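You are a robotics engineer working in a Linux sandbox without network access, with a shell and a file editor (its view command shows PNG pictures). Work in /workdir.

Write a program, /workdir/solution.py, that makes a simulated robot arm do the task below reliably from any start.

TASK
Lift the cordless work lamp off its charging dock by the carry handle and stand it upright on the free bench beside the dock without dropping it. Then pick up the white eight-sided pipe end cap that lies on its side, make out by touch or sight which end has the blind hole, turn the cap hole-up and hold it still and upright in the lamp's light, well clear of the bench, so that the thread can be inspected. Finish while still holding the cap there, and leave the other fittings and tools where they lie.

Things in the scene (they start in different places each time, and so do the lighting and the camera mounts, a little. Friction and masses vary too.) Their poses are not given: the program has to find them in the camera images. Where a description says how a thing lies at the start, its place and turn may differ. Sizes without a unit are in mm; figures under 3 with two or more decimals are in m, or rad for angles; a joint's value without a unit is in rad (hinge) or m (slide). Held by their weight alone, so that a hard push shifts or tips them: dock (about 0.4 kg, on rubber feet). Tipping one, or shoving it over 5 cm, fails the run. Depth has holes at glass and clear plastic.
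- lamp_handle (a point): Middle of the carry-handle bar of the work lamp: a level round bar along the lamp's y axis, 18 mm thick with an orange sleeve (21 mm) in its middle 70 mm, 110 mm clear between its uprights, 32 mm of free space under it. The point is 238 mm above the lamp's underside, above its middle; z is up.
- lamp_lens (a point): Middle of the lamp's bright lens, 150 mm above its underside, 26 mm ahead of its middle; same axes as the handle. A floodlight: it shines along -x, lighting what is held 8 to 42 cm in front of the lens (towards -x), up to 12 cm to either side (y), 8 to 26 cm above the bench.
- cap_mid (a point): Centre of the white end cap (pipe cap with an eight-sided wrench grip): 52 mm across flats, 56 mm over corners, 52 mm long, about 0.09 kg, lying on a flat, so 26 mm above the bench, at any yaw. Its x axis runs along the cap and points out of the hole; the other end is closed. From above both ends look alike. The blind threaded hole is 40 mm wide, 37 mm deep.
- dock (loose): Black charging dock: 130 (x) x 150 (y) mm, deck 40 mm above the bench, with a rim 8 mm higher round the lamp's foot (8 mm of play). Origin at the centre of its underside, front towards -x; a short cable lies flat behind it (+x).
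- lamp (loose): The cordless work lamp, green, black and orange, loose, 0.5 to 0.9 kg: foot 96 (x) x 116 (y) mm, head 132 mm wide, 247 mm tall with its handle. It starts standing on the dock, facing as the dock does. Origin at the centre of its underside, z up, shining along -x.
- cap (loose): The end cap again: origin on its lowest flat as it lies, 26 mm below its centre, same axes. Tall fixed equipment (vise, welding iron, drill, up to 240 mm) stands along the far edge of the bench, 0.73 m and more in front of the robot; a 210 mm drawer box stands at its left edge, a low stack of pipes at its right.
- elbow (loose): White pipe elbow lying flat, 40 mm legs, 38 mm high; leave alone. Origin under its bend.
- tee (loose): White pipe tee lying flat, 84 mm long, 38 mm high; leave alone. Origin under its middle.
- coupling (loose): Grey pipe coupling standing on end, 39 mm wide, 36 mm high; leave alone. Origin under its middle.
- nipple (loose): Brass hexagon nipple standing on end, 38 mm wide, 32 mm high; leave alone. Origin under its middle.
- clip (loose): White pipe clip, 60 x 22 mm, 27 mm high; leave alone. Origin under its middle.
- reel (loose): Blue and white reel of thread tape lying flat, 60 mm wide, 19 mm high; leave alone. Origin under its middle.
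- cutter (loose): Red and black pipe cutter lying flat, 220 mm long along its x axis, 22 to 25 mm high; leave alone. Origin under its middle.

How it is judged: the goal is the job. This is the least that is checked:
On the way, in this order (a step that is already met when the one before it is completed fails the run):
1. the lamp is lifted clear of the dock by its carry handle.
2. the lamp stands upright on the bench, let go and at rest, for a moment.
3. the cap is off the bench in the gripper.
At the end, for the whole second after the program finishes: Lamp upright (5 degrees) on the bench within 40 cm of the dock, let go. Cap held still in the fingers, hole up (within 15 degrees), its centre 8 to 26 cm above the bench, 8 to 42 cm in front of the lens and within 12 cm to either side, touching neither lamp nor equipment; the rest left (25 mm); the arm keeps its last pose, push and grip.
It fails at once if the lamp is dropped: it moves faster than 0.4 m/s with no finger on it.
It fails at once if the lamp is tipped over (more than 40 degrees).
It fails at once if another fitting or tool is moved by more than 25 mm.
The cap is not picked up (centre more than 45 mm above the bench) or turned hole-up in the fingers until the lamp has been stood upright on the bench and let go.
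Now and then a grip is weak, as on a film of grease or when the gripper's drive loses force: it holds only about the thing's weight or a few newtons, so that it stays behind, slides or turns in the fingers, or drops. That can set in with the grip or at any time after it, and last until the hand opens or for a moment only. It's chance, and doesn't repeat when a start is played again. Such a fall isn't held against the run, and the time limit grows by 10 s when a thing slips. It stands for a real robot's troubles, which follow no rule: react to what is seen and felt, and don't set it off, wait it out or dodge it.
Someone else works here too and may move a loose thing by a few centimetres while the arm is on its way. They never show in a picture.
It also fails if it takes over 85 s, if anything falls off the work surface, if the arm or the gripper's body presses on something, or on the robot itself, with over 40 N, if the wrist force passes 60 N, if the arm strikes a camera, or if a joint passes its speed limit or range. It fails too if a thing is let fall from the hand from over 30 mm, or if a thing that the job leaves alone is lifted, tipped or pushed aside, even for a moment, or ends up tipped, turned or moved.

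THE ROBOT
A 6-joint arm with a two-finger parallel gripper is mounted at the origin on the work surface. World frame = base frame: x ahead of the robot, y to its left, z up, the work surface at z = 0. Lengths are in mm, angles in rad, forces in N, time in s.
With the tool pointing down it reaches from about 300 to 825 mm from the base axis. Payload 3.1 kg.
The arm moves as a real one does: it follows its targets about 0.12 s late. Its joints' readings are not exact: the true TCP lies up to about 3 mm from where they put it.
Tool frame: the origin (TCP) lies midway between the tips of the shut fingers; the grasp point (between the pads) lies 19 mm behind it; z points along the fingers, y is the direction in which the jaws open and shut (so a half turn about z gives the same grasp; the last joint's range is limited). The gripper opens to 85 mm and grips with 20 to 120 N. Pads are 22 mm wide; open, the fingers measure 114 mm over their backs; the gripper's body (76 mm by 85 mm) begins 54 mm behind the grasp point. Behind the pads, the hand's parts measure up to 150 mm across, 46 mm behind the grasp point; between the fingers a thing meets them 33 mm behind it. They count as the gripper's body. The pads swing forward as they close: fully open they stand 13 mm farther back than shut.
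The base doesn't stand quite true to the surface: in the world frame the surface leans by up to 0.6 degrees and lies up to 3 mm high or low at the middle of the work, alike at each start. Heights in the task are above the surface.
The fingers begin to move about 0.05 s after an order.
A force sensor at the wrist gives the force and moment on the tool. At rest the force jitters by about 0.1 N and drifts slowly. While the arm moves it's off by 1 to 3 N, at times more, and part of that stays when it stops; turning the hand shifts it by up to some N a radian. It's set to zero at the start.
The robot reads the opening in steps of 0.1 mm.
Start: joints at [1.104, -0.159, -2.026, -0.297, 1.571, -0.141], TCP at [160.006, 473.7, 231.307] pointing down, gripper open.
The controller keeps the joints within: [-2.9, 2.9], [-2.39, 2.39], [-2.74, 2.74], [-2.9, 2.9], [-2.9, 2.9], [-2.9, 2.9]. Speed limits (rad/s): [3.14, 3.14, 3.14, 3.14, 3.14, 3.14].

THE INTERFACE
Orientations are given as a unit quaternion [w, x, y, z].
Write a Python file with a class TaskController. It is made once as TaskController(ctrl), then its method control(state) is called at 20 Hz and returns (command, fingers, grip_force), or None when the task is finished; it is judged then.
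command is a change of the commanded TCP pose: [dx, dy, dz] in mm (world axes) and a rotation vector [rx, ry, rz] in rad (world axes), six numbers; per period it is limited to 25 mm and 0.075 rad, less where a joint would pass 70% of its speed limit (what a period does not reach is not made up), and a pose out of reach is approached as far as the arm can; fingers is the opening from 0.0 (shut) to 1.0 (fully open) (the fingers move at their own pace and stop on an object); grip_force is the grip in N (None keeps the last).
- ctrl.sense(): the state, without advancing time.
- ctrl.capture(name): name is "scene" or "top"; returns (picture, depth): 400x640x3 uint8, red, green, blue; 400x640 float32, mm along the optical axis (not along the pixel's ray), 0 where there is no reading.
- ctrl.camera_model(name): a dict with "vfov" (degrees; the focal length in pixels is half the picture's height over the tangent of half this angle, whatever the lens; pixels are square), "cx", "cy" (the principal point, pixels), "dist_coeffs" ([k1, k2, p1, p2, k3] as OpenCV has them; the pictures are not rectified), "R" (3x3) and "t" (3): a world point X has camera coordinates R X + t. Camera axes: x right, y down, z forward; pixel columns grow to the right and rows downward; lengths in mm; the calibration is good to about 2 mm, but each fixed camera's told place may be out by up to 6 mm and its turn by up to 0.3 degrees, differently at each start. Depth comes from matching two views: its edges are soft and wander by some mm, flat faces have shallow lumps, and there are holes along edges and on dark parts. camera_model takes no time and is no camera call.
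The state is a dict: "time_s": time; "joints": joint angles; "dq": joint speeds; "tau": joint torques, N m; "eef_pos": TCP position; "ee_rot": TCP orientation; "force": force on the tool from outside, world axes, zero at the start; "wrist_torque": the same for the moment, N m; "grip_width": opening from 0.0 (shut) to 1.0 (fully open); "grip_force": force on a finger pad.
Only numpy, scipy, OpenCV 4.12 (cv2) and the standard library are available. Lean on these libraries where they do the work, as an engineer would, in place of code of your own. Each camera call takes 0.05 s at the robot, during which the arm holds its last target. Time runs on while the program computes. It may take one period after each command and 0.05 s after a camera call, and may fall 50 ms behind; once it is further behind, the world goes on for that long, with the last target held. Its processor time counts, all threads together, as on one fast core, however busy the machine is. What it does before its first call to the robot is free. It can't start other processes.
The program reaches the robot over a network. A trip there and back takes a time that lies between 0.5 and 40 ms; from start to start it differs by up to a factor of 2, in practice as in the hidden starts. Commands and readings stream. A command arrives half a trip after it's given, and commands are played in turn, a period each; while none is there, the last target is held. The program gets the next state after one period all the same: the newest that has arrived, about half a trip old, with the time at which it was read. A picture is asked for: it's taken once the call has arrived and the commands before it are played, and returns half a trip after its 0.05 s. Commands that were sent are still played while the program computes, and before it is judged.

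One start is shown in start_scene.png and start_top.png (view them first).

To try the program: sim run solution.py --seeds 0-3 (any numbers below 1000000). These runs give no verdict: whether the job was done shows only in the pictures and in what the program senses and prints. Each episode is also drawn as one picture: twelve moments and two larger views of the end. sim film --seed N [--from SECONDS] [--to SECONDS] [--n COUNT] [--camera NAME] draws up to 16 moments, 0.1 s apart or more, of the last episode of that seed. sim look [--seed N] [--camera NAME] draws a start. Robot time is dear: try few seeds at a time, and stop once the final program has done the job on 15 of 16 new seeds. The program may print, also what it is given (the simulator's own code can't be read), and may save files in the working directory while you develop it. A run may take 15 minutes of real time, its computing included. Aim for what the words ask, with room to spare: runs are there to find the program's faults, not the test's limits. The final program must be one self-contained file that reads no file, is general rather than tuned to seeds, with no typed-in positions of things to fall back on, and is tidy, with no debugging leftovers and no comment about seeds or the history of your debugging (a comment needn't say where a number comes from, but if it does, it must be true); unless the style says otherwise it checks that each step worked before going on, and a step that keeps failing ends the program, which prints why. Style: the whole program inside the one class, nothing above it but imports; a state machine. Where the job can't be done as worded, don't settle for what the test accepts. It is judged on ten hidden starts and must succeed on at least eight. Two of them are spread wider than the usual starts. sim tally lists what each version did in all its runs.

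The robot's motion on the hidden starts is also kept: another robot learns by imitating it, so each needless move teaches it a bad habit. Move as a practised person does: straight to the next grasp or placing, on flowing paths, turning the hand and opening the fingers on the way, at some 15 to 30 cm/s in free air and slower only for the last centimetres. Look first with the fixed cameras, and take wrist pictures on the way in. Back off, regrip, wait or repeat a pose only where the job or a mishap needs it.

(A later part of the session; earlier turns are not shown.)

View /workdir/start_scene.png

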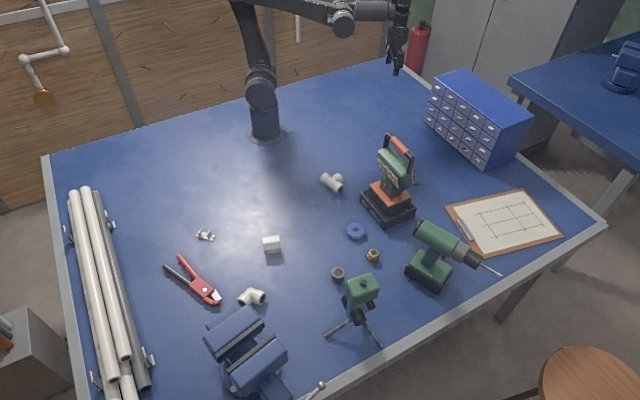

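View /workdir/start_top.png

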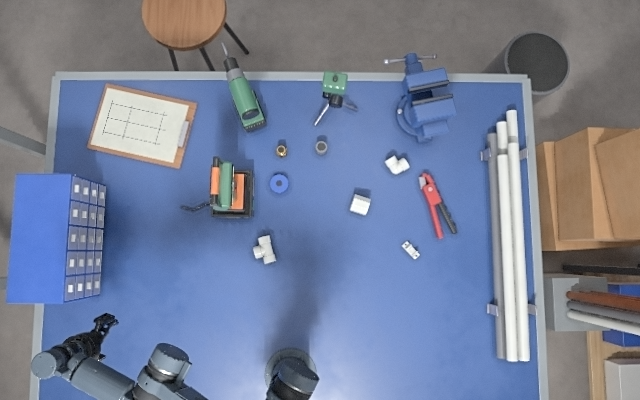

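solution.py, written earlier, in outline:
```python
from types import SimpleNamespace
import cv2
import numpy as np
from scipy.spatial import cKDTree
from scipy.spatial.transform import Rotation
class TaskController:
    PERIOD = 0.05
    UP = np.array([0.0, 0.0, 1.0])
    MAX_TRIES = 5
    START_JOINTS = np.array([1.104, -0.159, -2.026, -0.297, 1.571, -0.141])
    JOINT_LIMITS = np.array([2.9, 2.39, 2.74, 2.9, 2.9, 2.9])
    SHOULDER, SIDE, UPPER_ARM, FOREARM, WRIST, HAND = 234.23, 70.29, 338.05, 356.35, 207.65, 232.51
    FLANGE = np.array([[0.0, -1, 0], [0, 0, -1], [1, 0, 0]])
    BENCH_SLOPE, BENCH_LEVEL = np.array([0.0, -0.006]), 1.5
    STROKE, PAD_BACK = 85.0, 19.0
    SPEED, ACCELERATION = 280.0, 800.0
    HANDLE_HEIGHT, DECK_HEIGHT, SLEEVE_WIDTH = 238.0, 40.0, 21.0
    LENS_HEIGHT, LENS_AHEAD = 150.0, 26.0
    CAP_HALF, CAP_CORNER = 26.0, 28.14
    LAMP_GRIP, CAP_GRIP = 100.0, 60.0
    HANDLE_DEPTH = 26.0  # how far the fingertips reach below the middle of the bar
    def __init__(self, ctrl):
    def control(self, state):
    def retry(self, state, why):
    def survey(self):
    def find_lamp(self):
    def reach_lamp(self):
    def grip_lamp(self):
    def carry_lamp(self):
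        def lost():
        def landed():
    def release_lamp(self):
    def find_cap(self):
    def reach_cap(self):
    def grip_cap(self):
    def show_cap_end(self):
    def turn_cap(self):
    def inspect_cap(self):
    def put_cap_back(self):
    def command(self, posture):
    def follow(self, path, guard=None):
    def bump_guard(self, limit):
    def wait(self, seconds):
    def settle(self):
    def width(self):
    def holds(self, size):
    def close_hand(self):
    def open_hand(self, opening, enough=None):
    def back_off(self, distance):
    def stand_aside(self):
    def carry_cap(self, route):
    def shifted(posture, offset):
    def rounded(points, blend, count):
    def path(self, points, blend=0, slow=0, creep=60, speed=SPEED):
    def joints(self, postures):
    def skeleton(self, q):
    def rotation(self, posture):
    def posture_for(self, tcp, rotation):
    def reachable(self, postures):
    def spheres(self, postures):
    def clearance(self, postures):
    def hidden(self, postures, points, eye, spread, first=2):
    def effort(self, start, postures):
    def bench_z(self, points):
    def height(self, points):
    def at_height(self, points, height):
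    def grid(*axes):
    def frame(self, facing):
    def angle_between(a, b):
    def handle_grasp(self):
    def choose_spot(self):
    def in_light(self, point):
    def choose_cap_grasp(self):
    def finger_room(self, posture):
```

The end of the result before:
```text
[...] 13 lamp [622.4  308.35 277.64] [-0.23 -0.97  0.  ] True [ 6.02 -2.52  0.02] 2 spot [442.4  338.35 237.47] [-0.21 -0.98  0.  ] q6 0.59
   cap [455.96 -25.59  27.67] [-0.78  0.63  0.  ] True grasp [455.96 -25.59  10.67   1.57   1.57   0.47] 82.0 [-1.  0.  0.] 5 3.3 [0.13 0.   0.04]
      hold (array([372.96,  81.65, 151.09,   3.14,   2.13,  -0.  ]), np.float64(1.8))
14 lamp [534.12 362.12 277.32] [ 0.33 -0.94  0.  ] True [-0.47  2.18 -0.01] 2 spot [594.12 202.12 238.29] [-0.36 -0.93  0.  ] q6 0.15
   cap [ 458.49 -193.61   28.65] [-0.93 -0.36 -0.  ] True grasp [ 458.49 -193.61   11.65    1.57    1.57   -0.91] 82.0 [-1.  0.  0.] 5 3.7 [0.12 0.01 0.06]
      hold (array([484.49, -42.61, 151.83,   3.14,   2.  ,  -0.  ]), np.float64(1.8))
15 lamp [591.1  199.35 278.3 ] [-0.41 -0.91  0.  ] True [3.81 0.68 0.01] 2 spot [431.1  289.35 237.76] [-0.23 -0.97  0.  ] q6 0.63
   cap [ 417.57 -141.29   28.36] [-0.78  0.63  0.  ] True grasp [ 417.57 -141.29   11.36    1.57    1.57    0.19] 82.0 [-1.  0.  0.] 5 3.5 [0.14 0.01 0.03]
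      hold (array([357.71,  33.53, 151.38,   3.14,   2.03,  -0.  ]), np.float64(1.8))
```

```bash
cd /workdir; mkdir -p logs; cat > devhead.py <<'E'

import pickle as _pk, time as _tm
_Base = TaskController
class _Spy:
    def __init__(s, c, o): s.c=c; s.o=o
    def camera_model(s, n): return s.c.camera_model(n)
    def sense(s): return s.c.sense()
    def capture(s, n):
        r=s.c.capture(n); o=s.o
        s.o._pics.append(dict(name=n,rgb=r[0],depth=r[1],state=o.running.__name__,sensed=o.sensed,posture=o.posture.copy(),
            lamp=o.lamp,cap=o.cap,held=o.held)); return r
class TaskController(_Base):
    def __init__(s, ctrl):
        s._pics=[]; s._log=[]; s._last=None
        s._models={n:ctrl.camera_model(n) for n in('top','scene')}
        s._id='%d'%(abs(s._models['top']['t'][0])*1000)
        _Base.__init__(s,_Spy(ctrl,s)); np.set_printoptions(precision=2,suppress=True,linewidth=200)
        print('id',s._id)
    def control(s, st):
        r=_Base.control(s,st); n=s.running.__name__
        s._log.append((n,st,s.posture.copy(),s.opening))
        if n!=s._last:
            x=''
            if n=='reach_cap': x=(s.cap.centre,s.cap.axis,s.cap.hole_known,s.grasp.posture,s.grasp.opening)
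            if n=='reach_lamp': x=(s.lamp.at,s.lamp.facing,s.spot and s.spot.at)
            if n in('turn_cap','put_cap_back'): x=(s.held.axis,s.held.centre)
            print('  %.2f'%st['time_s'],n,'w %.1f g %.0f'%(s.width(),st['grip_force']),st['force'],*x); s._last=n
        if r is None:
            if s.held: print('  held',s.held.axis,s.held.centre,s.posture)
            _pk.dump(dict(log=s._log,pics=s._pics,models=s._models),open('/workdir/logs/%s.pkl'%s._id,'wb'))
        return r
E
cat > dev.sh <<'E'
cat solution.py devhead.py > dev.py; sim run dev.py --seeds $1 | tee -a runs.txt
E
bash dev.sh 0-2
```

```text
seed 0: ran (14.42 s, 0.05 s of it while the program computed)
  peaks (forces smoothed over 0.04 s; joint_speed as a share of its limit): {'wrist_N': 11.83, 'joint_speed': 0.54}
  printed:
    id 76880
      0.03 survey w 85.0 g 0 [ 0.24 -0.02  0.01]
      0.08 reach_lamp w 85.0 g 0 [-0.02 -0.11  0.07] [632.77 199.93 278.31] [-0.42 -0.91  0.  ] [472.77 289.93 237.76]
      3.37 grip_lamp w 70.0 g 0 [ 0.38 -1.32 -0.08]
      4.07 carry_lamp w 15.6 g 97 [1.92 0.32 1.63]
      6.47 release_lamp w 15.6 g 99 [-3.37 -1.96 11.17]
      6.82 reach_cap w 37.5 g 0 [ 0.66 -0.45  1.12] [459.31 -31.63  27.69] [-1.   -0.05 -0.  ] True [459.31 -31.63  10.69   1.57   1.57  -0.27] 82.0
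      9.80 grip_cap w 82.0 g 0 [ 0.41 -0.19  0.25]
      10.40 turn_cap w 51.0 g 63 [ 1.2  -0.54  1.98] [-1.  0.  0.] [  0.   0. -17.]
      12.85 inspect_cap w 51.0 g 63 [-0.11 -0.31 -1.07]
    Done: the cap is held hole-up in the lamp's light, 3 degrees off upright.
      held [-1.   -0.   -0.05] [-13.5   0.  -21.5] [375.8   40.71 151.33   3.14   2.06  -0.  ]
seed 1: ran (14.35 s, 0.23 s of it while the program computed)
  peaks (forces smoothed over 0.04 s; joint_speed as a share of its limit): {'wrist_N': 11.7, 'joint_speed': 0.35}
  printed:
    id 56123
      0.04 survey w 85.0 g 0 [ 0.02 -0.01  0.06]
      0.09 reach_lamp w 85.0 g 0 [ 0.04 -0.04 -0.03] [536.06 350.33 277.42] [ 0.38 -0.92  0.  ] [366.06 290.33 237.76]
      2.89 grip_lamp w 70.0 g 0 [-0.34  0.21  0.16]
      3.64 carry_lamp w 15.6 g 97 [0.09 0.03 1.6 ]
      5.99 release_lamp w 15.6 g 100 [-5.56 -1.05 10.29]
      6.29 reach_cap w 31.3 g 0 [ 0.18 -0.09  0.93] [ 413.04 -204.67   28.71] [0.84 0.54 0.  ] True [ 409.6  -206.91   19.      1.79    1.23   -0.99] 82.0
      9.80 grip_cap w 82.0 g 0 [ 0.05 -0.4   1.01]
      10.40 turn_cap w 50.6 g 65 [-0.3  -0.23  2.59] [ 0.92 -0.   -0.39] [  0.     0.   -10.54]
      12.75 inspect_cap w 50.6 g 64 [-0.32 -0.33 -1.14]
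    Done: the cap is held hole-up in the lamp's light, 0 degrees off upright.
      held [ 0.92  0.   -0.39] [ -5.25   0.   -12.79] [436.6  -72.69 147.88   1.93   2.71  -1.96]
seed 2: ran (17.87 s, 0.35 s of it while the program computed)
  peaks (forces smoothed over 0.04 s; joint_speed as a share of its limit): {'wrist_N': 8.8, 'joint_speed': 0.53}; upsets: ['cap was moved 19 mm at 8.7 s']
  printed:
    id 90834
      0.00 survey w 85.0 g 0 [0. 0. 0.]
      0.04 reach_lamp w 85.0 g 0 [ 0.08 -0.01  0.03] [596.53 208.37 278.25] [-0.37 -0.93  0.  ] [426.53 268.37 237.89]
      3.19 grip_lamp w 70.0 g 0 [-0.28 -0.26  0.06]
      3.89 carry_lamp w 15.6 g 97 [1.82 0.75 1.54]
      6.09 release_lamp w 15.4 g 99 [-3.05  1.29  6.86]
      6.39 reach_cap w 32.3 g 0 [-0.01 -0.17  0.53] [ 554.   -155.97   28.46] [0.45 0.89 0.  ] False [ 552.14 -159.62   18.75    1.66    1.18    1.81] 82.0
    9.3 s: the cap is no longer where it was; going on with find_cap.
      10.60 grip_cap w 82.0 g 0 [-0.12  0.21 -0.03]
      11.15 show_cap_end w 50.4 g 68 [-0.67  0.3   2.84]
      12.75 turn_cap w 50.4 g 67 [ 0.15 -0.01 -0.93] [ 0.92 -0.    0.39] [ -3.     0.   -12.04]
      16.33 inspect_cap w 50.4 g 68 [ 0.24  0.06 -0.98]
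    Done: the cap is held hole-up in the lamp's light, 3 degrees off upright.
      held [0.9  0.   0.44] [ 4.5   0.   -7.54] [367.72   8.11 203.96   3.68   2.27   2.78]
seed 0 drawn, picture: /workdir/pics/film_20_0.png
seed 1 drawn, picture: /workdir/pics/film_20_1.png
seed 2 drawn, picture: /workdir/pics/film_20_2.png
3 run
```

View /workdir/pics/film_20_0.png

View /workdir/pics/film_20_2.png

```bash
cd /workdir; cat > rep.py <<'E'
import pickle,sys,numpy as np,cv2
from solution import TaskController as T
np.set_printoptions(precision=2,suppress=True,linewidth=200)
class C:
    def __init__(s,d): s.d=d; s.q=[]
    def camera_model(s,n): return s.d['models'][n]
    def capture(s,n): p=s.q.pop(0); assert p['name']==n; return p['rgb'],p['depth']
def load(i):
    d=pickle.load(open(f'/workdir/logs/{i}.pkl','rb')); c=C(d); t=T(c); c.q=d['pics'][:2]; t.look('top','scene',level=True); return d,t
def views(t,ps):
    t.ctrl.q=list(ps); p=ps[0]
    t.sensed,t.posture,t.lamp,t.cap,t.held=p['sensed'],p['posture'],p['lamp'],p['cap'],p['held']
    return t.look(*[p['name'] for p in ps])
def trace(d,a,b):
    for n,s,w,o in d['log']:
        if a<=s['time_s']<=b: print('%.2f'%s['time_s'],n,s['eef_pos'],s['eef_pos']-w[:3],'F',s['force'],'T',s['wrist_torque'],'w %.1f g %.0f'%(s['grip_width']*85,s['grip_force']))
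def crops(i):
    from scipy.spatial.transform import Rotation as R
    d,t=load(i); o=[]
    for p in d['pics'][2:]:
        cam=t.cameras[p['name']]; c=p['sensed']['eef_pos']
        if p['state'] in('reach_cap','find_cap') and p['cap']: c=p['cap'].centre
        if p['state'] in('reach_lamp','find_lamp'): c=p['lamp'].at
        im=cv2.resize(cv2.getRectSubPix(p['rgb'],(64,64),tuple(t.project(cam,c)[0])),(192,192),interpolation=2)[...,::-1].copy()
        cv2.putText(im,'%s %.1f'%(p['state'],p['sensed']['time_s']),(2,12),0,.4,(0,255,255)); o.append(im)
    while len(o)%8: o.append(o[0]*0)
    return np.vstack([np.hstack(o[k:k+8]) for k in range(0,len(o),8)])
if __name__=='__main__':
    if sys.argv[1]=='t': trace(load(sys.argv[2])[0],float(sys.argv[3]),float(sys.argv[4]))
    else: cv2.imwrite('o.png',np.vstack([crops(i) for i in sys.argv[2:]]))
E
python3 rep.py t 76880 2.5 7; python3 rep.py t 76880 9 14.5; python3 rep.py c 76880 56123 90834
```

View /workdir/o.png

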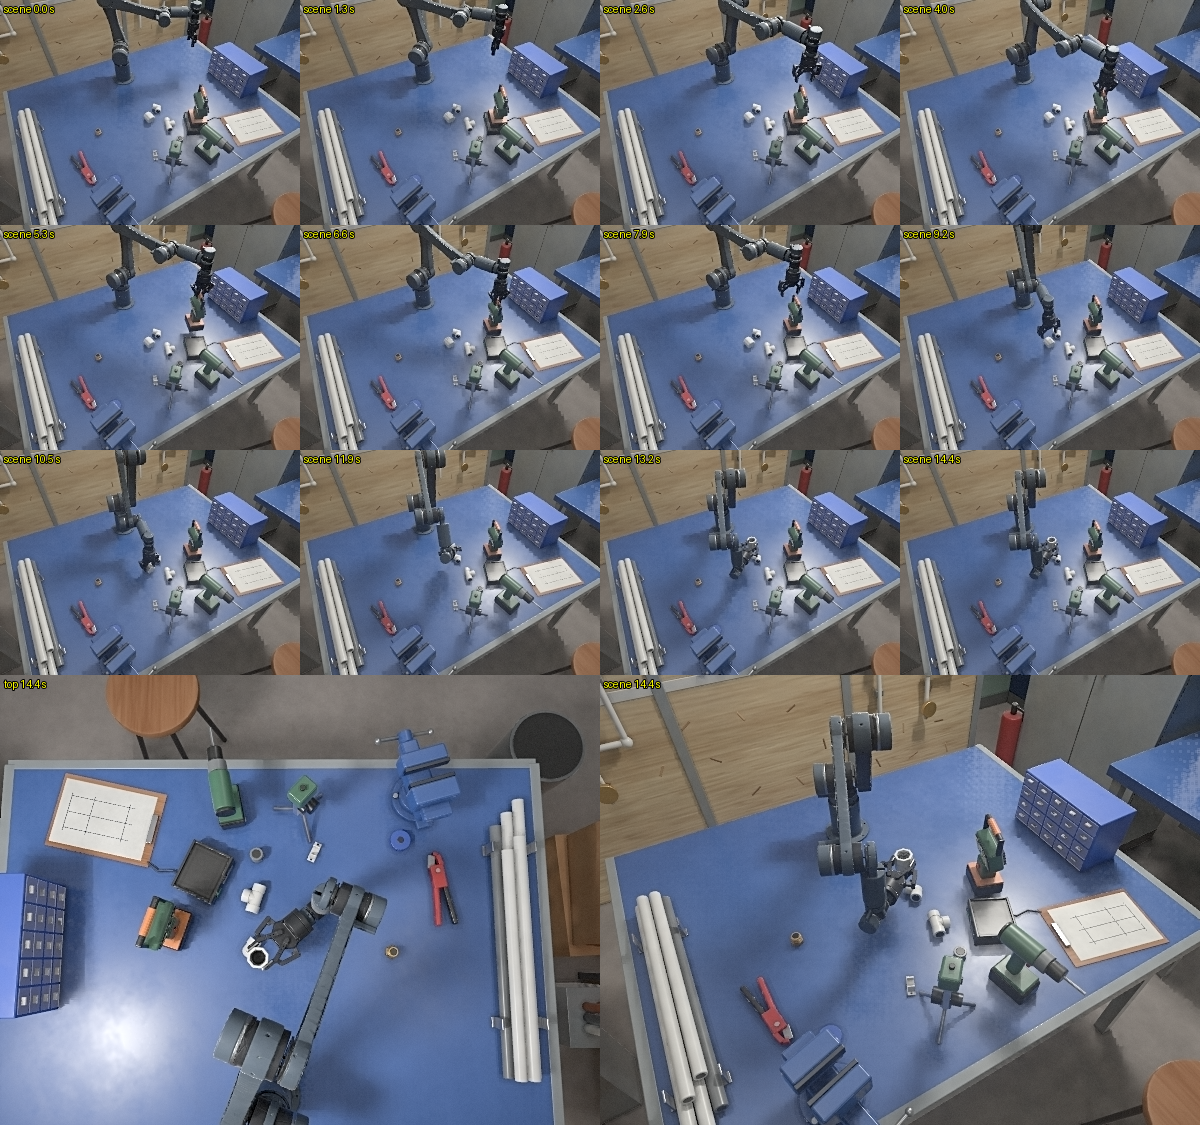

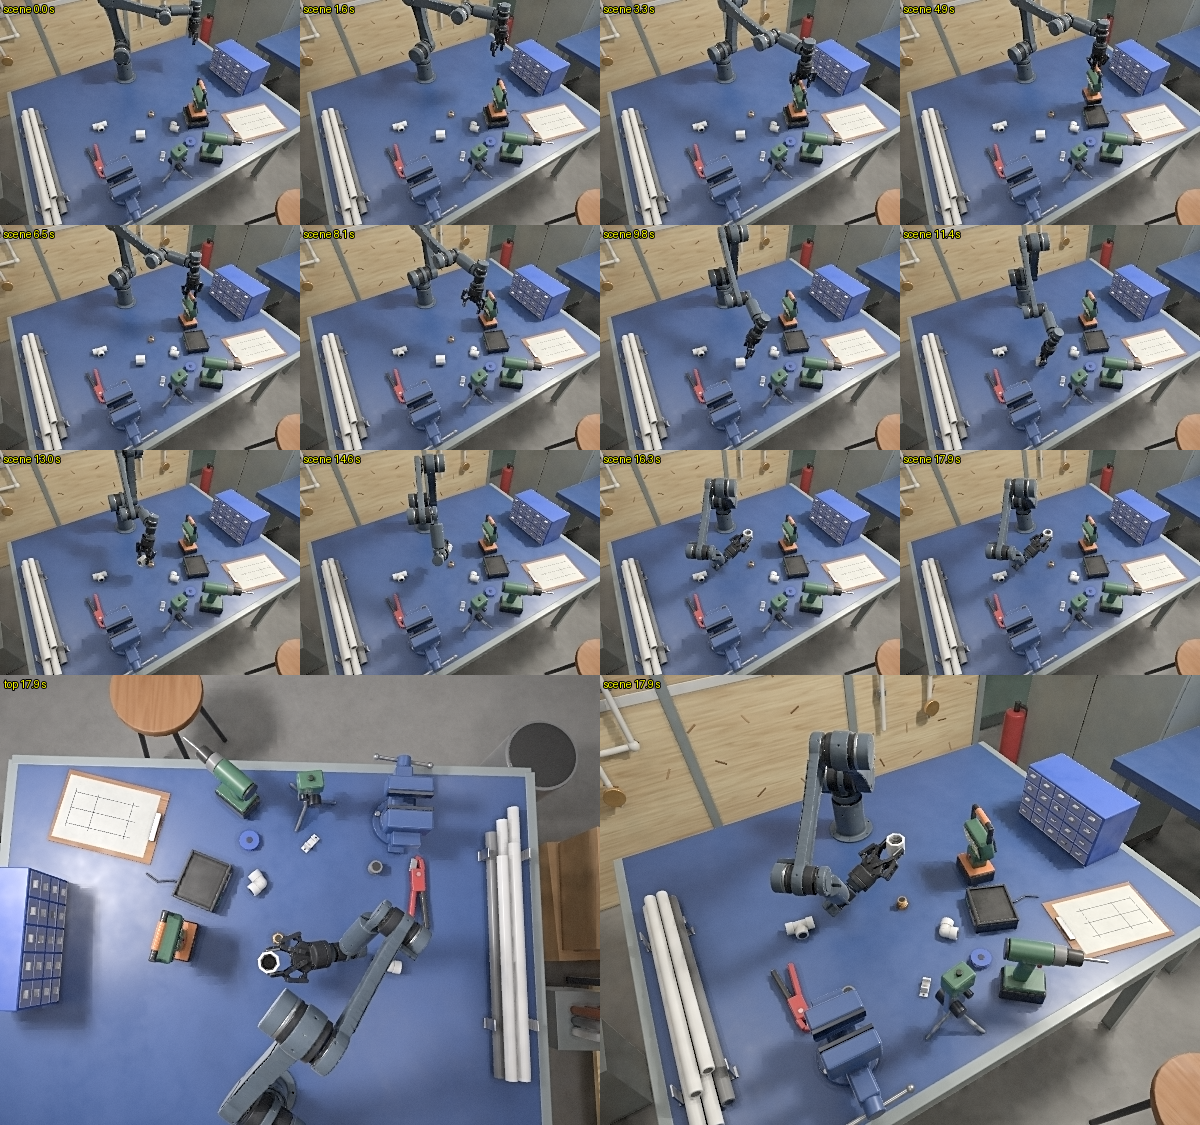

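```text
2.52 reach_lamp [603.94 215.51 346.13] [-27.33  14.71  31.09] F [-0.04 -0.58  1.3 ] T [-0.01 -0.07 -0.01] w 70.0 g 0
2.58 reach_lamp [612.46 207.85 340.82] [-20.15   7.82  37.24] F [ 0.21 -0.49  1.08] T [-0.02 -0.04 -0.01] w 70.0 g 0
2.72 reach_lamp [629.02 195.71 323.07] [-3.75 -4.22 29.13] F [ 1.28  0.37 -1.65] T [-0.04 -0.04  0.  ] w 70.0 g 0
2.77 reach_lamp [630.95 194.97 319.69] [-1.82 -4.96 33.43] F [ 1.16 -0.21 -1.02] T [-0.05 -0.02 -0.01] w 70.0 g 0
2.82 reach_lamp [632.84 195.67 316.45] [ 0.07 -4.27 35.9 ] F [0.65 0.06 2.24] T [ 0.   -0.01 -0.01] w 70.0 g 0
2.87 reach_lamp [633.48 196.06 308.44] [ 0.7  -3.87 31.66] F [ 0.67 -0.93  1.24] T [-0.01 -0.01 -0.  ] w 70.0 g 0
2.92 reach_lamp [633.22 195.91 298.3 ] [ 0.45 -4.02 24.49] F [ 1.46 -0.64 -1.14] T [-0.03 -0.01 -0.01] w 70.0 g 0
2.97 reach_lamp [633.09 195.71 290.16] [ 0.31 -4.22 19.33] F [ 0.75 -0.28 -0.54] T [-0.03 -0.02 -0.01] w 70.0 g 0
3.02 reach_lamp [633.22 195.65 284.61] [ 0.44 -4.28 16.75] F [-0.09 -1.73  0.09] T [-0.03 -0.    0.  ] w 70.0 g 0
3.07 reach_lamp [633.54 195.74 280.59] [ 0.77 -4.19 15.69] F [ 0.42 -0.17  0.  ] T [-0.02 -0.01 -0.02] w 70.0 g 0
3.12 reach_lamp [633.72 196.06 276.99] [ 0.95 -3.87 15.06] F [ 0.72 -0.47 -0.23] T [-0.03 -0.02 -0.01] w 70.0 g 0
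3.17 reach_lamp [633.78 196.25 273.35] [ 1.01 -3.69 14.39] F [ 0.1  -0.61 -0.4 ] T [-0.03 -0.01 -0.01] w 70.0 g 0
3.22 reach_lamp [633.78 196.39 269.75] [ 1.   -3.55 13.76] F [ 0.2  -1.13  0.31] T [-0.02 -0.01 -0.01] w 70.0 g 0
3.27 reach_lamp [633.76 196.5  266.26] [ 0.99 -3.43 12.95] F [ 0.61 -0.58  0.35] T [-0.03 -0.01 -0.01] w 70.0 g 0
3.32 reach_lamp [633.75 196.59 262.87] [ 0.98 -3.34 10.56] F [ 0.87 -1.4  -0.13] T [-0.03 -0.01 -0.01] w 70.0 g 0
3.37 grip_lamp [633.7  196.77 259.56] [ 0.93 -3.16  7.25] F [ 0.38 -1.32 -0.08] T [-0.04 -0.01 -0.01] w 70.0 g 0
3.42 grip_lamp [633.46 197.36 256.38] [ 0.68 -2.57  4.08] F [-0.24 -0.64  0.16] T [-0.03 -0.01 -0.01] w 70.0 g 0
3.47 grip_lamp [633.14 197.88 253.77] [ 0.36 -2.05  1.47] F [ 0.28 -0.42 -0.49] T [-0.02 -0.   -0.01] w 70.0 g 0
3.52 grip_lamp [632.98 198.29 252.45] [ 0.2  -1.64  0.15] F [ 0.46 -0.33 -0.69] T [-0.03 -0.01 -0.01] w 70.0 g 0
3.57 grip_lamp [633.01 198.71 252.24] [ 0.23 -1.22 -0.06] F [ 0.37 -0.72 -0.15] T [-0.03 -0.01 -0.01] w 70.0 g 0
3.62 grip_lamp [633.07 199.07 252.39] [ 0.29 -0.87  0.08] F [ 0.23 -0.53 -0.08] T [-0.03 -0.01 -0.  ] w 69.4 g 0
3.67 grip_lamp [633.03 199.32 252.38] [ 0.25 -0.61  0.07] F [ 0.38 -0.56 -0.16] T [-0.03 -0.    0.  ] w 63.0 g 0
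3.72 grip_lamp [632.93 199.49 252.26] [ 0.15 -0.45 -0.05] F [ 0.3  -0.5  -0.18] T [-0.04 -0.    0.  ] w 55.8 g 0
3.77 grip_lamp [632.88 199.61 252.24] [ 0.1  -0.32 -0.06] F [ 0.39 -0.55 -0.08] T [-0.02 -0.01 -0.  ] w 48.3 g 0
3.82 grip_lamp [632.85 199.7  252.24] [ 0.08 -0.23 -0.07] F [ 0.56 -0.48 -0.09] T [-0.03 -0.01 -0.01] w 40.8 g 0
3.87 grip_lamp [632.82 199.76 252.21] [ 0.04 -0.17 -0.1 ] F [ 0.45 -0.57 -0.19] T [-0.02 -0.01 -0.  ] w 33.2 g 0
3.92 grip_lamp [632.79 200.15 252.23] [ 0.02  0.22 -0.08] F [ 2.03 -0.01  0.49] T [ 0.06 -0.19 -0.01] w 25.7 g 0
3.97 grip_lamp [632.69 201.77 252.64] [-0.09  1.84  0.33] F [ 1.75 -0.57  0.92] T [ 0.03 -0.22 -0.01] w 18.2 g 1
4.02 grip_lamp [632.62 202.16 252.72] [-0.15  2.23  0.42] F [1.71 1.23 2.56] T [ 0.11 -0.26 -0.03] w 15.6 g 97
4.07 carry_lamp [632.59 202.23 252.73] [-0.19  2.29 -0.56] F [1.92 0.32 1.63] T [ 0.05 -0.26  0.02] w 15.6 g 97
4.12 carry_lamp [632.61 202.16 252.73] [-0.16  2.23 -3.49] F [2.03 0.04 1.71] T [ 0.05 -0.27  0.01] w 15.6 g 97
4.17 carry_lamp [632.6  202.22 252.71] [-0.18  2.28 -8.39] F [2.03 0.18 1.88] T [ 0.03 -0.27  0.01] w 15.6 g 97
4.22 carry_lamp [632.62 202.18 252.72] [ -0.16   2.25 -15.22] F [2.25 0.27 2.01] T [ 0.05 -0.27  0.02] w 15.6 g 97
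4.27 carry_lamp [632.5  202.21 252.71] [ -0.27   2.28 -23.96] F [3.23 0.52 3.88] T [ 0.14 -0.46  0.01] w 15.6 g 97
4.32 carry_lamp [631.57 201.99 252.87] [ -0.09   1.44 -31.74] F [ 2.44  0.39 -1.16] T [ 0.11 -0.46 -0.01] w 15.6 g 97
4.37 carry_lamp [630.05 201.2  252.88] [  1.35  -1.03 -37.1 ] F [ 0.21 -0.28 -8.71] T [-0.04 -0.21 -0.01] w 15.6 g 97
4.42 carry_lamp [629.29 200.22 255.63] [  5.45  -4.74 -37.59] F [-1.   -0.47 -8.9 ] T [-0.09  0.13 -0.01] w 15.6 g 97
4.47 carry_lamp [629.34 199.45 261.98] [ 12.57  -9.48 -32.33] F [ 0.1   0.07 -8.41] T [-0.1   0.12 -0.  ] w 15.6 g 97
4.52 carry_lamp [629.03 199.13 269.91] [ 20.76 -14.59 -24.39] F [ 1.62 -1.51 -6.1 ] T [-0.23 -0.15 -0.01] w 15.6 g 98
4.57 carry_lamp [626.7  200.75 276.9 ] [ 27.05 -17.81 -17.41] F [ 3.06 -1.37 -5.96] T [-0.26 -0.52 -0.  ] w 15.6 g 98
4.62 carry_lamp [622.89 203.93 283.3 ] [ 31.86 -19.48 -11.01] F [ 2.55 -1.65 -7.01] T [-0.31 -0.33 -0.01] w 15.6 g 98
4.67 carry_lamp [617.49 208.28 289.93] [ 35.07 -19.97  -4.38] F [ 1.6  -2.19 -4.25] T [-0.1  -0.15 -0.01] w 15.6 g 98
4.72 carry_lamp [609.56 213.44 292.98] [ 35.76 -19.67  -1.33] F [ 0.84 -0.85 -3.83] T [ 0.07 -0.22 -0.01] w 15.6 g 98
4.77 carry_lamp [600.34 218.47 292.53] [ 35.16 -19.48  -1.77] F [ 0.07 -1.45 -5.58] T [ 0.06 -0.22 -0.  ] w 15.6 g 98
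4.82 carry_lamp [590.95 223.09 291.26] [ 34.39 -19.7   -3.05] F [ 0.32 -0.99 -7.42] T [-0.07  0.03 -0.01] w 15.6 g 98
4.87 carry_lamp [582.11 227.96 290.82] [ 34.16 -19.68  -3.48] F [ 0.25 -1.24 -6.67] T [-0.09  0.19 -0.  ] w 15.6 g 98
4.92 carry_lamp [573.54 233.03 291.13] [ 34.21 -19.46  -3.17] F [ 0.55 -0.47 -6.2 ] T [ 0.01  0.06 -0.01] w 15.6 g 98
4.97 carry_lamp [565.07 237.93 291.61] [ 34.35 -19.41  -2.7 ] F [ 1.08 -0.53 -5.82] T [-0.   -0.09 -0.  ] w 15.6 g 98
5.02 carry_lamp [556.56 242.7  291.92] [ 34.47 -19.49  -2.33] F [ 1.48 -1.26 -6.5 ] T [-0.02 -0.14 -0.01] w 15.6 g 98
5.07 carry_lamp [547.99 247.28 292.01] [ 34.48 -19.74  -1.47] F [ 0.82 -1.36 -7.59] T [-0.06 -0.05 -0.01] w 15.6 g 98
5.12 carry_lamp [539.31 252.07 292.  ] [ 34.24 -19.69   0.43] F [-0.47 -0.53 -6.95] T [-0.02 -0.01 -0.01] w 15.6 g 98
5.17 carry_lamp [530.65 256.96 292.02] [ 33.68 -19.36   3.82] F [-0.3  -2.02 -7.68] T [-0.02  0.02 -0.01] w 15.6 g 98
5.22 carry_lamp [522.14 261.82 291.96] [ 32.53 -18.64   8.86] F [ 1.34 -1.53 -5.97] T [-0.03 -0.   -0.01] w 15.6 g 98
5.27 carry_lamp [513.74 266.67 291.34] [ 30.32 -17.27  15.09] F [ 1.07 -1.73 -5.73] T [-0.03 -0.03 -0.01] w 15.6 g 98
5.32 carry_lamp [505.52 271.43 289.62] [ 26.79 -15.15  21.64] F [ 0.72 -0.68 -6.45] T [-0.02 -0.02 -0.01] w 15.6 g 98
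5.37 carry_lamp [497.66 276.02 286.41] [ 22.1  -12.35  27.6 ] F [-0.19 -0.59 -5.1 ] T [-0.02  0.03 -0.01] w 15.6 g 98
5.42 carry_lamp [490.3  280.56 281.47] [16.61 -8.85 32.31] F [-0.39  0.07 -6.35] T [-0.03  0.07 -0.01] w 15.6 g 98
5.47 carry_lamp [483.57 285.21 274.81] [10.68 -4.66 35.05] F [-0.68 -0.93 -5.35] T [-0.03  0.07 -0.01] w 15.6 g 98
5.52 carry_lamp [477.54 290.   266.72] [ 4.77  0.07 34.57] F [-0.92 -1.48 -4.43] T [-0.03  0.05 -0.  ] w 15.6 g 98
5.57 carry_lamp [472.83 294.13 257.7 ] [ 0.05  4.2  31.2 ] F [-2.55  3.5  -5.71] T [ 0.54  0.3  -0.01] w 15.6 g 98
5.62 carry_lamp [470.58 294.46 249.34] [-2.19  4.53 26.54] F [-1.34  0.24 -7.56] T [ 0.25  0.3  -0.01] w 15.6 g 98
5.67 carry_lamp [469.52 295.38 242.46] [-3.26  5.45 21.47] F [-0.2   0.37 -5.37] T [ 0.02  0.27 -0.  ] w 15.6 g 98
5.72 carry_lamp [469.29 295.06 235.51] [-3.48  5.13 15.75] F [ 0.94 -1.43 -6.52] T [-0.03 -0.12  0.  ] w 15.6 g 98
5.77 carry_lamp [469.34 294.2  229.8 ] [-3.43  4.27 11.28] F [ 1.2  -0.86 -7.59] T [ 0.   -0.15 -0.01] w 15.6 g 98
5.82 carry_lamp [469.79 293.44 226.06] [-2.98  3.51  8.77] F [ 0.1  -0.65 -6.92] T [-0.13  0.04 -0.01] w 15.6 g 98
5.87 carry_lamp [470.19 293.25 223.61] [-2.59  3.32  7.56] F [ 0.48 -1.04 -6.71] T [-0.06  0.03 -0.  ] w 15.6 g 98
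5.92 carry_lamp [470.53 293.23 221.89] [-2.25  3.3   7.08] F [ 0.7  -0.73 -6.12] T [-0.01  0.01 -0.01] w 15.6 g 98
5.97 carry_lamp [470.74 293.24 220.36] [-2.04  3.31  6.78] F [ 0.88 -0.26 -5.72] T [ 0.03 -0.02 -0.01] w 15.6 g 98
6.02 carry_lamp [471.03 292.84 218.74] [-1.74  2.91  6.4 ] F [ 0.39 -0.07 -6.07] T [-0.   -0.03 -0.  ] w 15.6 g 98
6.07 carry_lamp [471.38 292.16 217.05] [-1.4   2.23  5.94] F [ 0.42 -0.23 -6.11] T [-0.05 -0.01 -0.01] w 15.6 g 98
6.12 carry_lamp [471.68 291.57 215.43] [-1.1   1.63  5.56] F [ 0.26 -0.32 -6.43] T [-0.04 -0.   -0.01] w 15.6 g 98
6.17 carry_lamp [471.94 291.14 213.92] [-0.84  1.21  5.29] F [ 0.18 -0.72 -6.12] T [-0.04 -0.02 -0.  ] w 15.6 g 98
6.22 carry_lamp [472.17 290.81 212.53] [-0.61  0.88  5.14] F [ 0.33 -1.1  -6.05] T [-0.03 -0.06 -0.01] w 15.6 g 98
6.27 carry_lamp [473.   290.65 212.27] [0.22 0.71 6.1 ] F [ 0.54 -0.66 -2.37] T [-0.06  0.01  0.  ] w 15.6 g 98
6.32 carry_lamp [473.6  290.95 212.07] [0.82 1.02 4.67] F [-0.97 -0.16  4.36] T [-0.16  0.35 -0.  ] w 15.6 g 99
6.37 carry_lamp [474.03 291.14 212.04] [1.25 1.21 3.41] F [-2.99 -1.99  8.13] T [-0.41  0.72 -0.01] w 15.6 g 99
6.42 carry_lamp [474.51 291.36 212.  ] [1.74 1.43 2.14] F [-3.73 -1.95 11.7 ] T [-0.45  0.87 -0.02] w 15.6 g 100
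6.47 release_lamp [474.62 291.41 212.01] [1.84 1.48 2.14] F [-3.37 -1.96 11.17] T [-0.43  0.83 -0.02] w 15.6 g 99
6.52 release_lamp [474.61 291.4  212.  ] [1.84 1.47 2.14] F [-3.35 -2.02 11.19] T [-0.44  0.83 -0.02] w 15.6 g 99
6.57 release_lamp [474.61 291.4  212.01] [1.84 1.47 2.14] F [-3.37 -2.1  11.13] T [-0.44  0.83 -0.02] w 15.6 g 99
6.62 release_lamp [474.61 291.41 212.01] [1.84 1.48 2.14] F [-3.36 -1.92 11.22] T [-0.44  0.84 -0.02] w 15.6 g 99
6.67 release_lamp [474.58 291.38 211.91] [1.8  1.45 2.04] F [-0.94 -1.57  8.29] T [-0.12  0.13 -0.04] w 16.2 g 60
6.72 release_lamp [473.66 290.92 210.08] [0.88 0.99 0.21] F [ 0.18 -1.29 -0.65] T [-0.06  0.05 -0.01] w 22.7 g 0
6.77 release_lamp [473.43 290.73 210.  ] [0.66 0.8  0.13] F [ 0.04 -1.01 -0.63] T [-0.06  0.01 -0.01] w 30.0 g 0
6.82 reach_cap [473.63 290.83 210.5 ] [ 0.85  0.9  -0.38] F [ 0.66 -0.45  1.12] T [-0.02 -0.03 -0.01] w 37.5 g 0
9.10 reach_cap [459.83 -31.68  97.93] [ 0.52 -0.05 32.9 ] F [-0.71 -1.11 -3.07] T [-0.04  0.02 -0.  ] w 82.0 g 0
9.15 reach_cap [460.6  -32.43  95.  ] [ 1.29 -0.81 40.37] F [-0.27 -0.44  0.59] T [-0.02  0.06 -0.  ] w 82.0 g 0
9.20 reach_cap [463.26 -33.41  90.92] [ 3.95 -1.78 44.69] F [ 1.52 -1.27  2.83] T [-0.03 -0.09 -0.  ] w 82.0 g 0
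9.25 reach_cap [462.89 -33.73  80.27] [ 3.58 -2.11 40.45] F [ 0.74 -0.26  0.54] T [-0.02 -0.02 -0.  ] w 82.0 g 0
9.30 reach_cap [461.99 -34.19  68.59] [ 2.69 -2.56 33.18] F [ 0.04 -0.79 -1.19] T [-0.02 -0.   -0.01] w 82.0 g 0
9.35 reach_cap [461.68 -34.63  58.48] [ 2.37 -3.01 26.13] F [ 0.84 -0.37 -0.65] T [-0.03 -0.02 -0.  ] w 82.0 g 0
9.40 reach_cap [461.41 -35.1   50.01] [ 2.1  -3.47 20.64] F [-0.44 -0.4   0.32] T [-0.02 -0.01 -0.01] w 82.0 g 0
9.45 reach_cap [461.21 -35.66  43.44] [ 1.9  -4.04 17.07] F [ 0.55 -0.18 -0.03] T [-0.02 -0.01 -0.01] w 82.0 g 0
9.50 reach_cap [461.22 -36.35  38.73] [ 1.91 -4.72 15.35] F [-0.01 -0.26 -0.2 ] T [-0.02 -0.01 -0.  ] w 82.0 g 0
9.55 reach_cap [461.45 -36.62  35.19] [ 2.14 -4.99 14.8 ] F [ 0.77  0.04 -0.36] T [ 0.01 -0.01  0.  ] w 82.0 g 0
9.60 reach_cap [461.62 -36.63  32.02] [ 2.31 -5.01 14.63] F [ 1.3  -0.92  1.09] T [-0.03 -0.02 -0.  ] w 82.0 g 0
9.65 reach_cap [461.36 -36.61  28.61] [ 2.05 -4.98 14.21] F [ 1.04 -0.96  0.33] T [-0.04 -0.   -0.  ] w 82.0 g 0
9.70 reach_cap [460.91 -36.5   25.1 ] [ 1.61 -4.87 13.41] F [ 0.59 -0.2  -0.04] T [-0.02  0.   -0.01] w 82.0 g 0
9.75 reach_cap [460.53 -36.28  21.65] [ 1.23 -4.65 10.96] F [ 0.4  -0.89  0.1 ] T [-0.04 -0.01 -0.  ] w 82.0 g 0
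9.80 grip_cap [460.23 -35.66  18.28] [ 0.92 -4.03  7.59] F [ 0.41 -0.19  0.25] T [-0.02 -0.01 -0.  ] w 82.0 g 0
9.85 grip_cap [459.88 -35.02  15.04] [ 0.57 -3.4   4.35] F [ 0.46 -0.33  0.19] T [-0.03 -0.02 -0.  ] w 82.0 g 0
9.90 grip_cap [459.43 -34.34  12.48] [ 0.12 -2.71  1.79] F [-0.08 -0.03 -0.65] T [-0.02 -0.01 -0.  ] w 82.0 g 0
9.95 grip_cap [459.28 -33.77  11.21] [-0.03 -2.14  0.52] F [ 0.23 -0.17 -0.33] T [-0.01 -0.01 -0.01] w 82.0 g 0
10.00 grip_cap [459.41 -33.32  10.82] [ 0.1  -1.69  0.13] F [ 0.42 -0.17 -0.12] T [-0.03 -0.02 -0.  ] w 82.0 g 0
10.05 grip_cap [459.48 -32.94  10.7 ] [ 0.18 -1.31  0.01] F [ 0.33 -0.13 -0.06] T [-0.03 -0.01 -0.01] w 82.0 g 0
10.10 grip_cap [459.53 -32.56  10.65] [ 0.22 -0.93 -0.04] F [ 0.56 -0.17  0.3 ] T [-0.01 -0.   -0.01] w 81.4 g 0
10.15 grip_cap [459.54 -32.24  10.62] [ 0.23 -0.61 -0.07] F [ 0.5  -0.04 -0.  ] T [-0.03 -0.02 -0.01] w 75.3 g 0
10.20 grip_cap [459.49 -32.06  10.57] [ 0.18 -0.44 -0.12] F [ 0.41 -0.25  0.05] T [-0.02 -0.01 -0.  ] w 68.5 g 0
10.25 grip_cap [459.46 -31.93  10.53] [ 0.15 -0.3  -0.16] F [ 0.26 -0.29  0.18] T [-0.02 -0.02 -0.01] w 61.4 g 0
10.30 grip_cap [459.49 -31.64  10.51] [ 0.18 -0.02 -0.18] F [ 0.76 -0.45  0.49] T [ 0.03 -0.03 -0.  ] w 54.1 g 0
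10.35 grip_cap [460.42 -31.6   11.36] [1.11 0.02 0.67] F [ 2.39 -0.49  2.12] T [-0.02 -0.18 -0.  ] w 51.0 g 63
10.40 turn_cap [460.12 -31.62  11.1 ] [ 0.81  0.01 -0.61] F [ 1.2  -0.54  1.98] T [-0.08 -0.11 -0.01] w 51.0 g 63
10.45 turn_cap [460.01 -31.6   11.01] [ 0.71  0.02 -3.68] F [ 0.75 -0.38  1.11] T [-0.06 -0.05 -0.  ] w 51.0 g 63
10.50 turn_cap [460.01 -31.59  10.99] [ 0.7   0.03 -8.67] F [ 0.69 -0.25  2.15] T [-0.05 -0.03  0.  ] w 51.0 g 63
10.55 turn_cap [460.02 -31.6   10.99] [  0.71   0.02 -15.65] F [ 0.58 -0.14  1.82] T [-0.04  0.02 -0.  ] w 51.0 g 63
10.60 turn_cap [459.15 -31.5   11.06] [ -0.16   0.13 -24.54] F [ 0.86 -0.84 -1.01] T [-0.06 -0.03 -0.01] w 51.0 g 63
10.65 turn_cap [457.97 -31.14  12.83] [ -1.34   0.48 -33.75] F [ 0.68 -0.44 -1.83] T [-0.    0.01  0.  ] w 51.0 g 63
10.70 turn_cap [457.58 -31.11  17.51] [ -1.72   0.51 -41.37] F [ 1.74 -0.99 -0.31] T [-0.04 -0.05 -0.01] w 51.0 g 63
10.75 turn_cap [456.39 -30.82  23.46] [ -2.5    0.45 -46.06] F [ 0.58 -1.25 -0.75] T [-0.03 -0.03  0.  ] w 51.0 g 63
10.80 turn_cap [454.81 -30.44  30.96] [ -3.18   0.04 -47.5 ] F [-1.09 -1.52 -1.51] T [-0.03  0.03 -0.  ] w 51.0 g 63
10.85 turn_cap [454.18 -30.33  40.68] [ -2.37  -1.08 -45.81] F [-0.71 -1.5  -2.24] T [-0.04  0.04 -0.01] w 51.0 g 63
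10.90 turn_cap [454.58 -30.23  51.84] [ -0.15  -2.58 -41.39] F [ 1.05 -1.19 -0.57] T [-0.05 -0.   -0.01] w 51.0 g 63
10.95 turn_cap [454.58 -29.5   62.13] [  1.95  -3.66 -36.51] F [ 1.25 -1.3  -0.2 ] T [-0.05 -0.02 -0.01] w 51.0 g 63
11.00 turn_cap [453.82 -27.96  71.03] [  3.52  -4.13 -32.03] F [ 0.34 -0.75 -0.71] T [-0.04 -0.01  0.  ] w 51.0 g 63
11.05 turn_cap [452.72 -25.88  78.88] [  4.95  -4.25 -27.78] F [ 1.61 -0.07 -0.15] T [-0.06 -0.04 -0.  ] w 51.0 g 63
11.10 turn_cap [451.33 -23.36  85.65] [  6.29  -4.1  -23.93] F [ 0.41 -1.31 -0.65] T [-0.07 -0.06  0.01] w 51.0 g 63
11.15 turn_cap [449.48 -20.6   91.22] [  7.35  -3.86 -20.64] F [-0.36 -0.19 -0.67] T [-0.08 -0.1  -0.01] w 51.0 g 63
11.20 turn_cap [447.27 -17.41  95.74] [  8.06  -3.2  -17.9 ] F [-0.35  0.57 -1.22] T [-0.11 -0.16 -0.01] w 51.0 g 63
11.25 turn_cap [444.77 -14.24 100.48] [  8.47  -2.54 -14.89] F [-0.31  1.2  -0.16] T [-0.04 -0.09 -0.01] w 51.0 g 63
11.30 turn_cap [442.93 -12.38 104.85] [  9.53  -3.2  -12.25] F [ 0.02 -1.64  0.53] T [-0.17 -0.2   0.01] w 51.0 g 63
11.35 turn_cap [440.2  -10.11 107.64] [  9.69  -3.43 -11.17] F [ 0.11 -0.77 -0.07] T [-0.16 -0.24  0.  ] w 51.0 g 63
11.40 turn_cap [437.1   -7.6  109.66] [  9.47  -3.42 -10.86] F [ 0.63 -0.89 -1.3 ] T [-0.2  -0.27 -0.01] w 51.0 g 63
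11.45 turn_cap [434.07  -5.17 111.53] [  9.31  -3.47 -10.7 ] F [ 0.53 -1.09 -1.96] T [-0.22 -0.31 -0.01] w 51.0 g 63
11.50 turn_cap [431.1   -2.7  113.36] [  9.2   -3.48 -10.57] F [ 0.56 -0.76 -2.66] T [-0.23 -0.34 -0.01] w 51.0 g 63
11.55 turn_cap [428.15  -0.25 115.14] [  9.1   -3.5  -10.48] F [ 0.21 -0.62 -1.05] T [-0.27 -0.38  0.  ] w 51.0 g 63
11.60 turn_cap [425.22   2.21 116.91] [  9.01  -3.5  -10.4 ] F [ 0.13 -0.47 -0.82] T [-0.29 -0.4  -0.  ] w 51.0 g 63
11.65 turn_cap [422.3    4.66 118.68] [  8.93  -3.51 -10.32] F [ 1.   -0.65  0.07] T [-0.32 -0.43 -0.  ] w 51.0 g 63
11.70 turn_cap [419.41   7.1  120.44] [  8.86  -3.51 -10.24] F [ 0.07 -1.17 -0.39] T [-0.35 -0.45 -0.  ] w 51.0 g 63
11.75 turn_cap [416.53   9.53 122.19] [  8.8   -3.52 -10.17] F [ 0.82 -1.55 -0.7 ] T [-0.36 -0.49 -0.  ] w 51.0 g 63
11.80 turn_cap [413.67  11.95 123.94] [  8.75  -3.53 -10.08] F [ 0.09 -0.53 -0.62] T [-0.39 -0.51 -0.01] w 51.0 g 63
11.85 turn_cap [410.81  14.38 125.67] [  8.69  -3.53 -10.02] F [ 0.03 -1.13 -0.35] T [-0.41 -0.52 -0.01] w 51.0 g 63
11.90 turn_cap [407.99  16.79 127.42] [ 8.66 -3.54 -9.94] F [ 0.93 -0.97 -1.07] T [-0.43 -0.54 -0.  ] w 51.0 g 63
11.95 turn_cap [405.16  19.2  129.14] [ 8.63 -3.55 -9.87] F [ 1.84 -1.09 -1.45] T [-0.45 -0.55  0.  ] w 51.0 g 63
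12.00 turn_cap [402.34  21.6  130.87] [ 8.59 -3.56 -9.8 ] F [ 0.82 -1.2  -1.75] T [-0.47 -0.56  0.  ] w 51.0 g 63
12.05 turn_cap [399.53  24.   132.58] [ 8.56 -3.57 -9.74] F [ 0.49 -0.15 -2.01] T [-0.49 -0.58  0.  ] w 51.0 g 63
12.10 turn_cap [396.73  26.39 134.3 ] [ 8.53 -3.58 -9.67] F [ 0.48 -0.4  -1.68] T [-0.51 -0.57  0.  ] w 51.0 g 63
12.15 turn_cap [393.95  28.77 136.  ] [ 8.51 -3.6  -9.61] F [ 1.3  -0.7  -1.37] T [-0.53 -0.58 -0.  ] w 51.0 g 63
12.20 turn_cap [391.17  31.15 137.7 ] [ 8.28 -3.43 -9.42] F [ 0.55 -1.25 -0.24] T [-0.55 -0.58  0.  ] w 51.0 g 63
12.25 turn_cap [388.39  33.52 139.4 ] [ 7.66 -2.92 -9.  ] F [ 0.46  0.48 -1.25] T [-0.57 -0.58  0.  ] w 51.0 g 63
12.30 turn_cap [385.62  35.88 141.06] [ 6.66 -2.1  -8.4 ] F [-0.07 -0.14 -1.49] T [-0.58 -0.58  0.01] w 51.0 g 63
12.35 turn_cap [383.2   37.99 142.33] [ 5.59 -1.16 -7.93] F [ 0.32  0.41 -1.53] T [-0.58 -0.56  0.03] w 51.0 g 63
12.40 turn_cap [382.02  39.4  142.53] [ 5.3  -0.51 -8.25] F [-1.39  0.35 -1.73] T [-0.6  -0.55  0.04] w 51.0 g 63
12.45 turn_cap [381.15  40.59 143.04] [ 4.88  0.29 -8.02] F [-0.51  0.32 -0.73] T [-0.65 -0.57 -0.06] w 51.0 g 63
12.50 turn_cap [379.06  41.17 144.12] [ 3.26  0.47 -7.21] F [-0.29  0.75 -1.63] T [-0.64 -0.55 -0.  ] w 51.0 g 63
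12.55 turn_cap [377.77  41.2  144.81] [ 1.97  0.49 -6.52] F [-0.4   0.48 -1.04] T [-0.65 -0.55  0.02] w 51.0 g 63
12.60 turn_cap [376.91  40.68 145.63] [ 1.11 -0.03 -5.71] F [-0.07 -0.91 -1.31] T [-0.67 -0.55  0.08] w 51.0 g 63
12.65 turn_cap [376.25  41.42 146.9 ] [ 0.45  0.71 -4.43] F [-0.06 -0.02 -1.08] T [-0.66 -0.53  0.02] w 51.0 g 63
12.70 turn_cap [375.86  42.05 147.91] [ 0.06  1.35 -3.42] F [-0.24 -0.46 -1.33] T [-0.66 -0.54  0.  ] w 51.0 g 63
12.75 turn_cap [375.84  41.98 148.72] [ 0.03  1.27 -2.62] F [-0.4  -0.34 -0.91] T [-0.64 -0.53  0.01] w 51.0 g 63
12.80 turn_cap [375.93  41.63 149.34] [ 0.13  0.92 -2.  ] F [-0.05 -0.12 -1.11] T [-0.64 -0.53  0.  ] w 51.0 g 63
12.85 inspect_cap [375.99  41.27 149.77] [ 0.19  0.56 -1.56] F [-0.11 -0.31 -1.07] T [-0.65 -0.52  0.02] w 51.0 g 63
13.08 inspect_cap [375.94  40.57 150.62] [ 0.14 -0.14 -0.71] F [ 0.23 -0.35 -1.06] T [-0.64 -0.52  0.01] w 51.0 g 63
```

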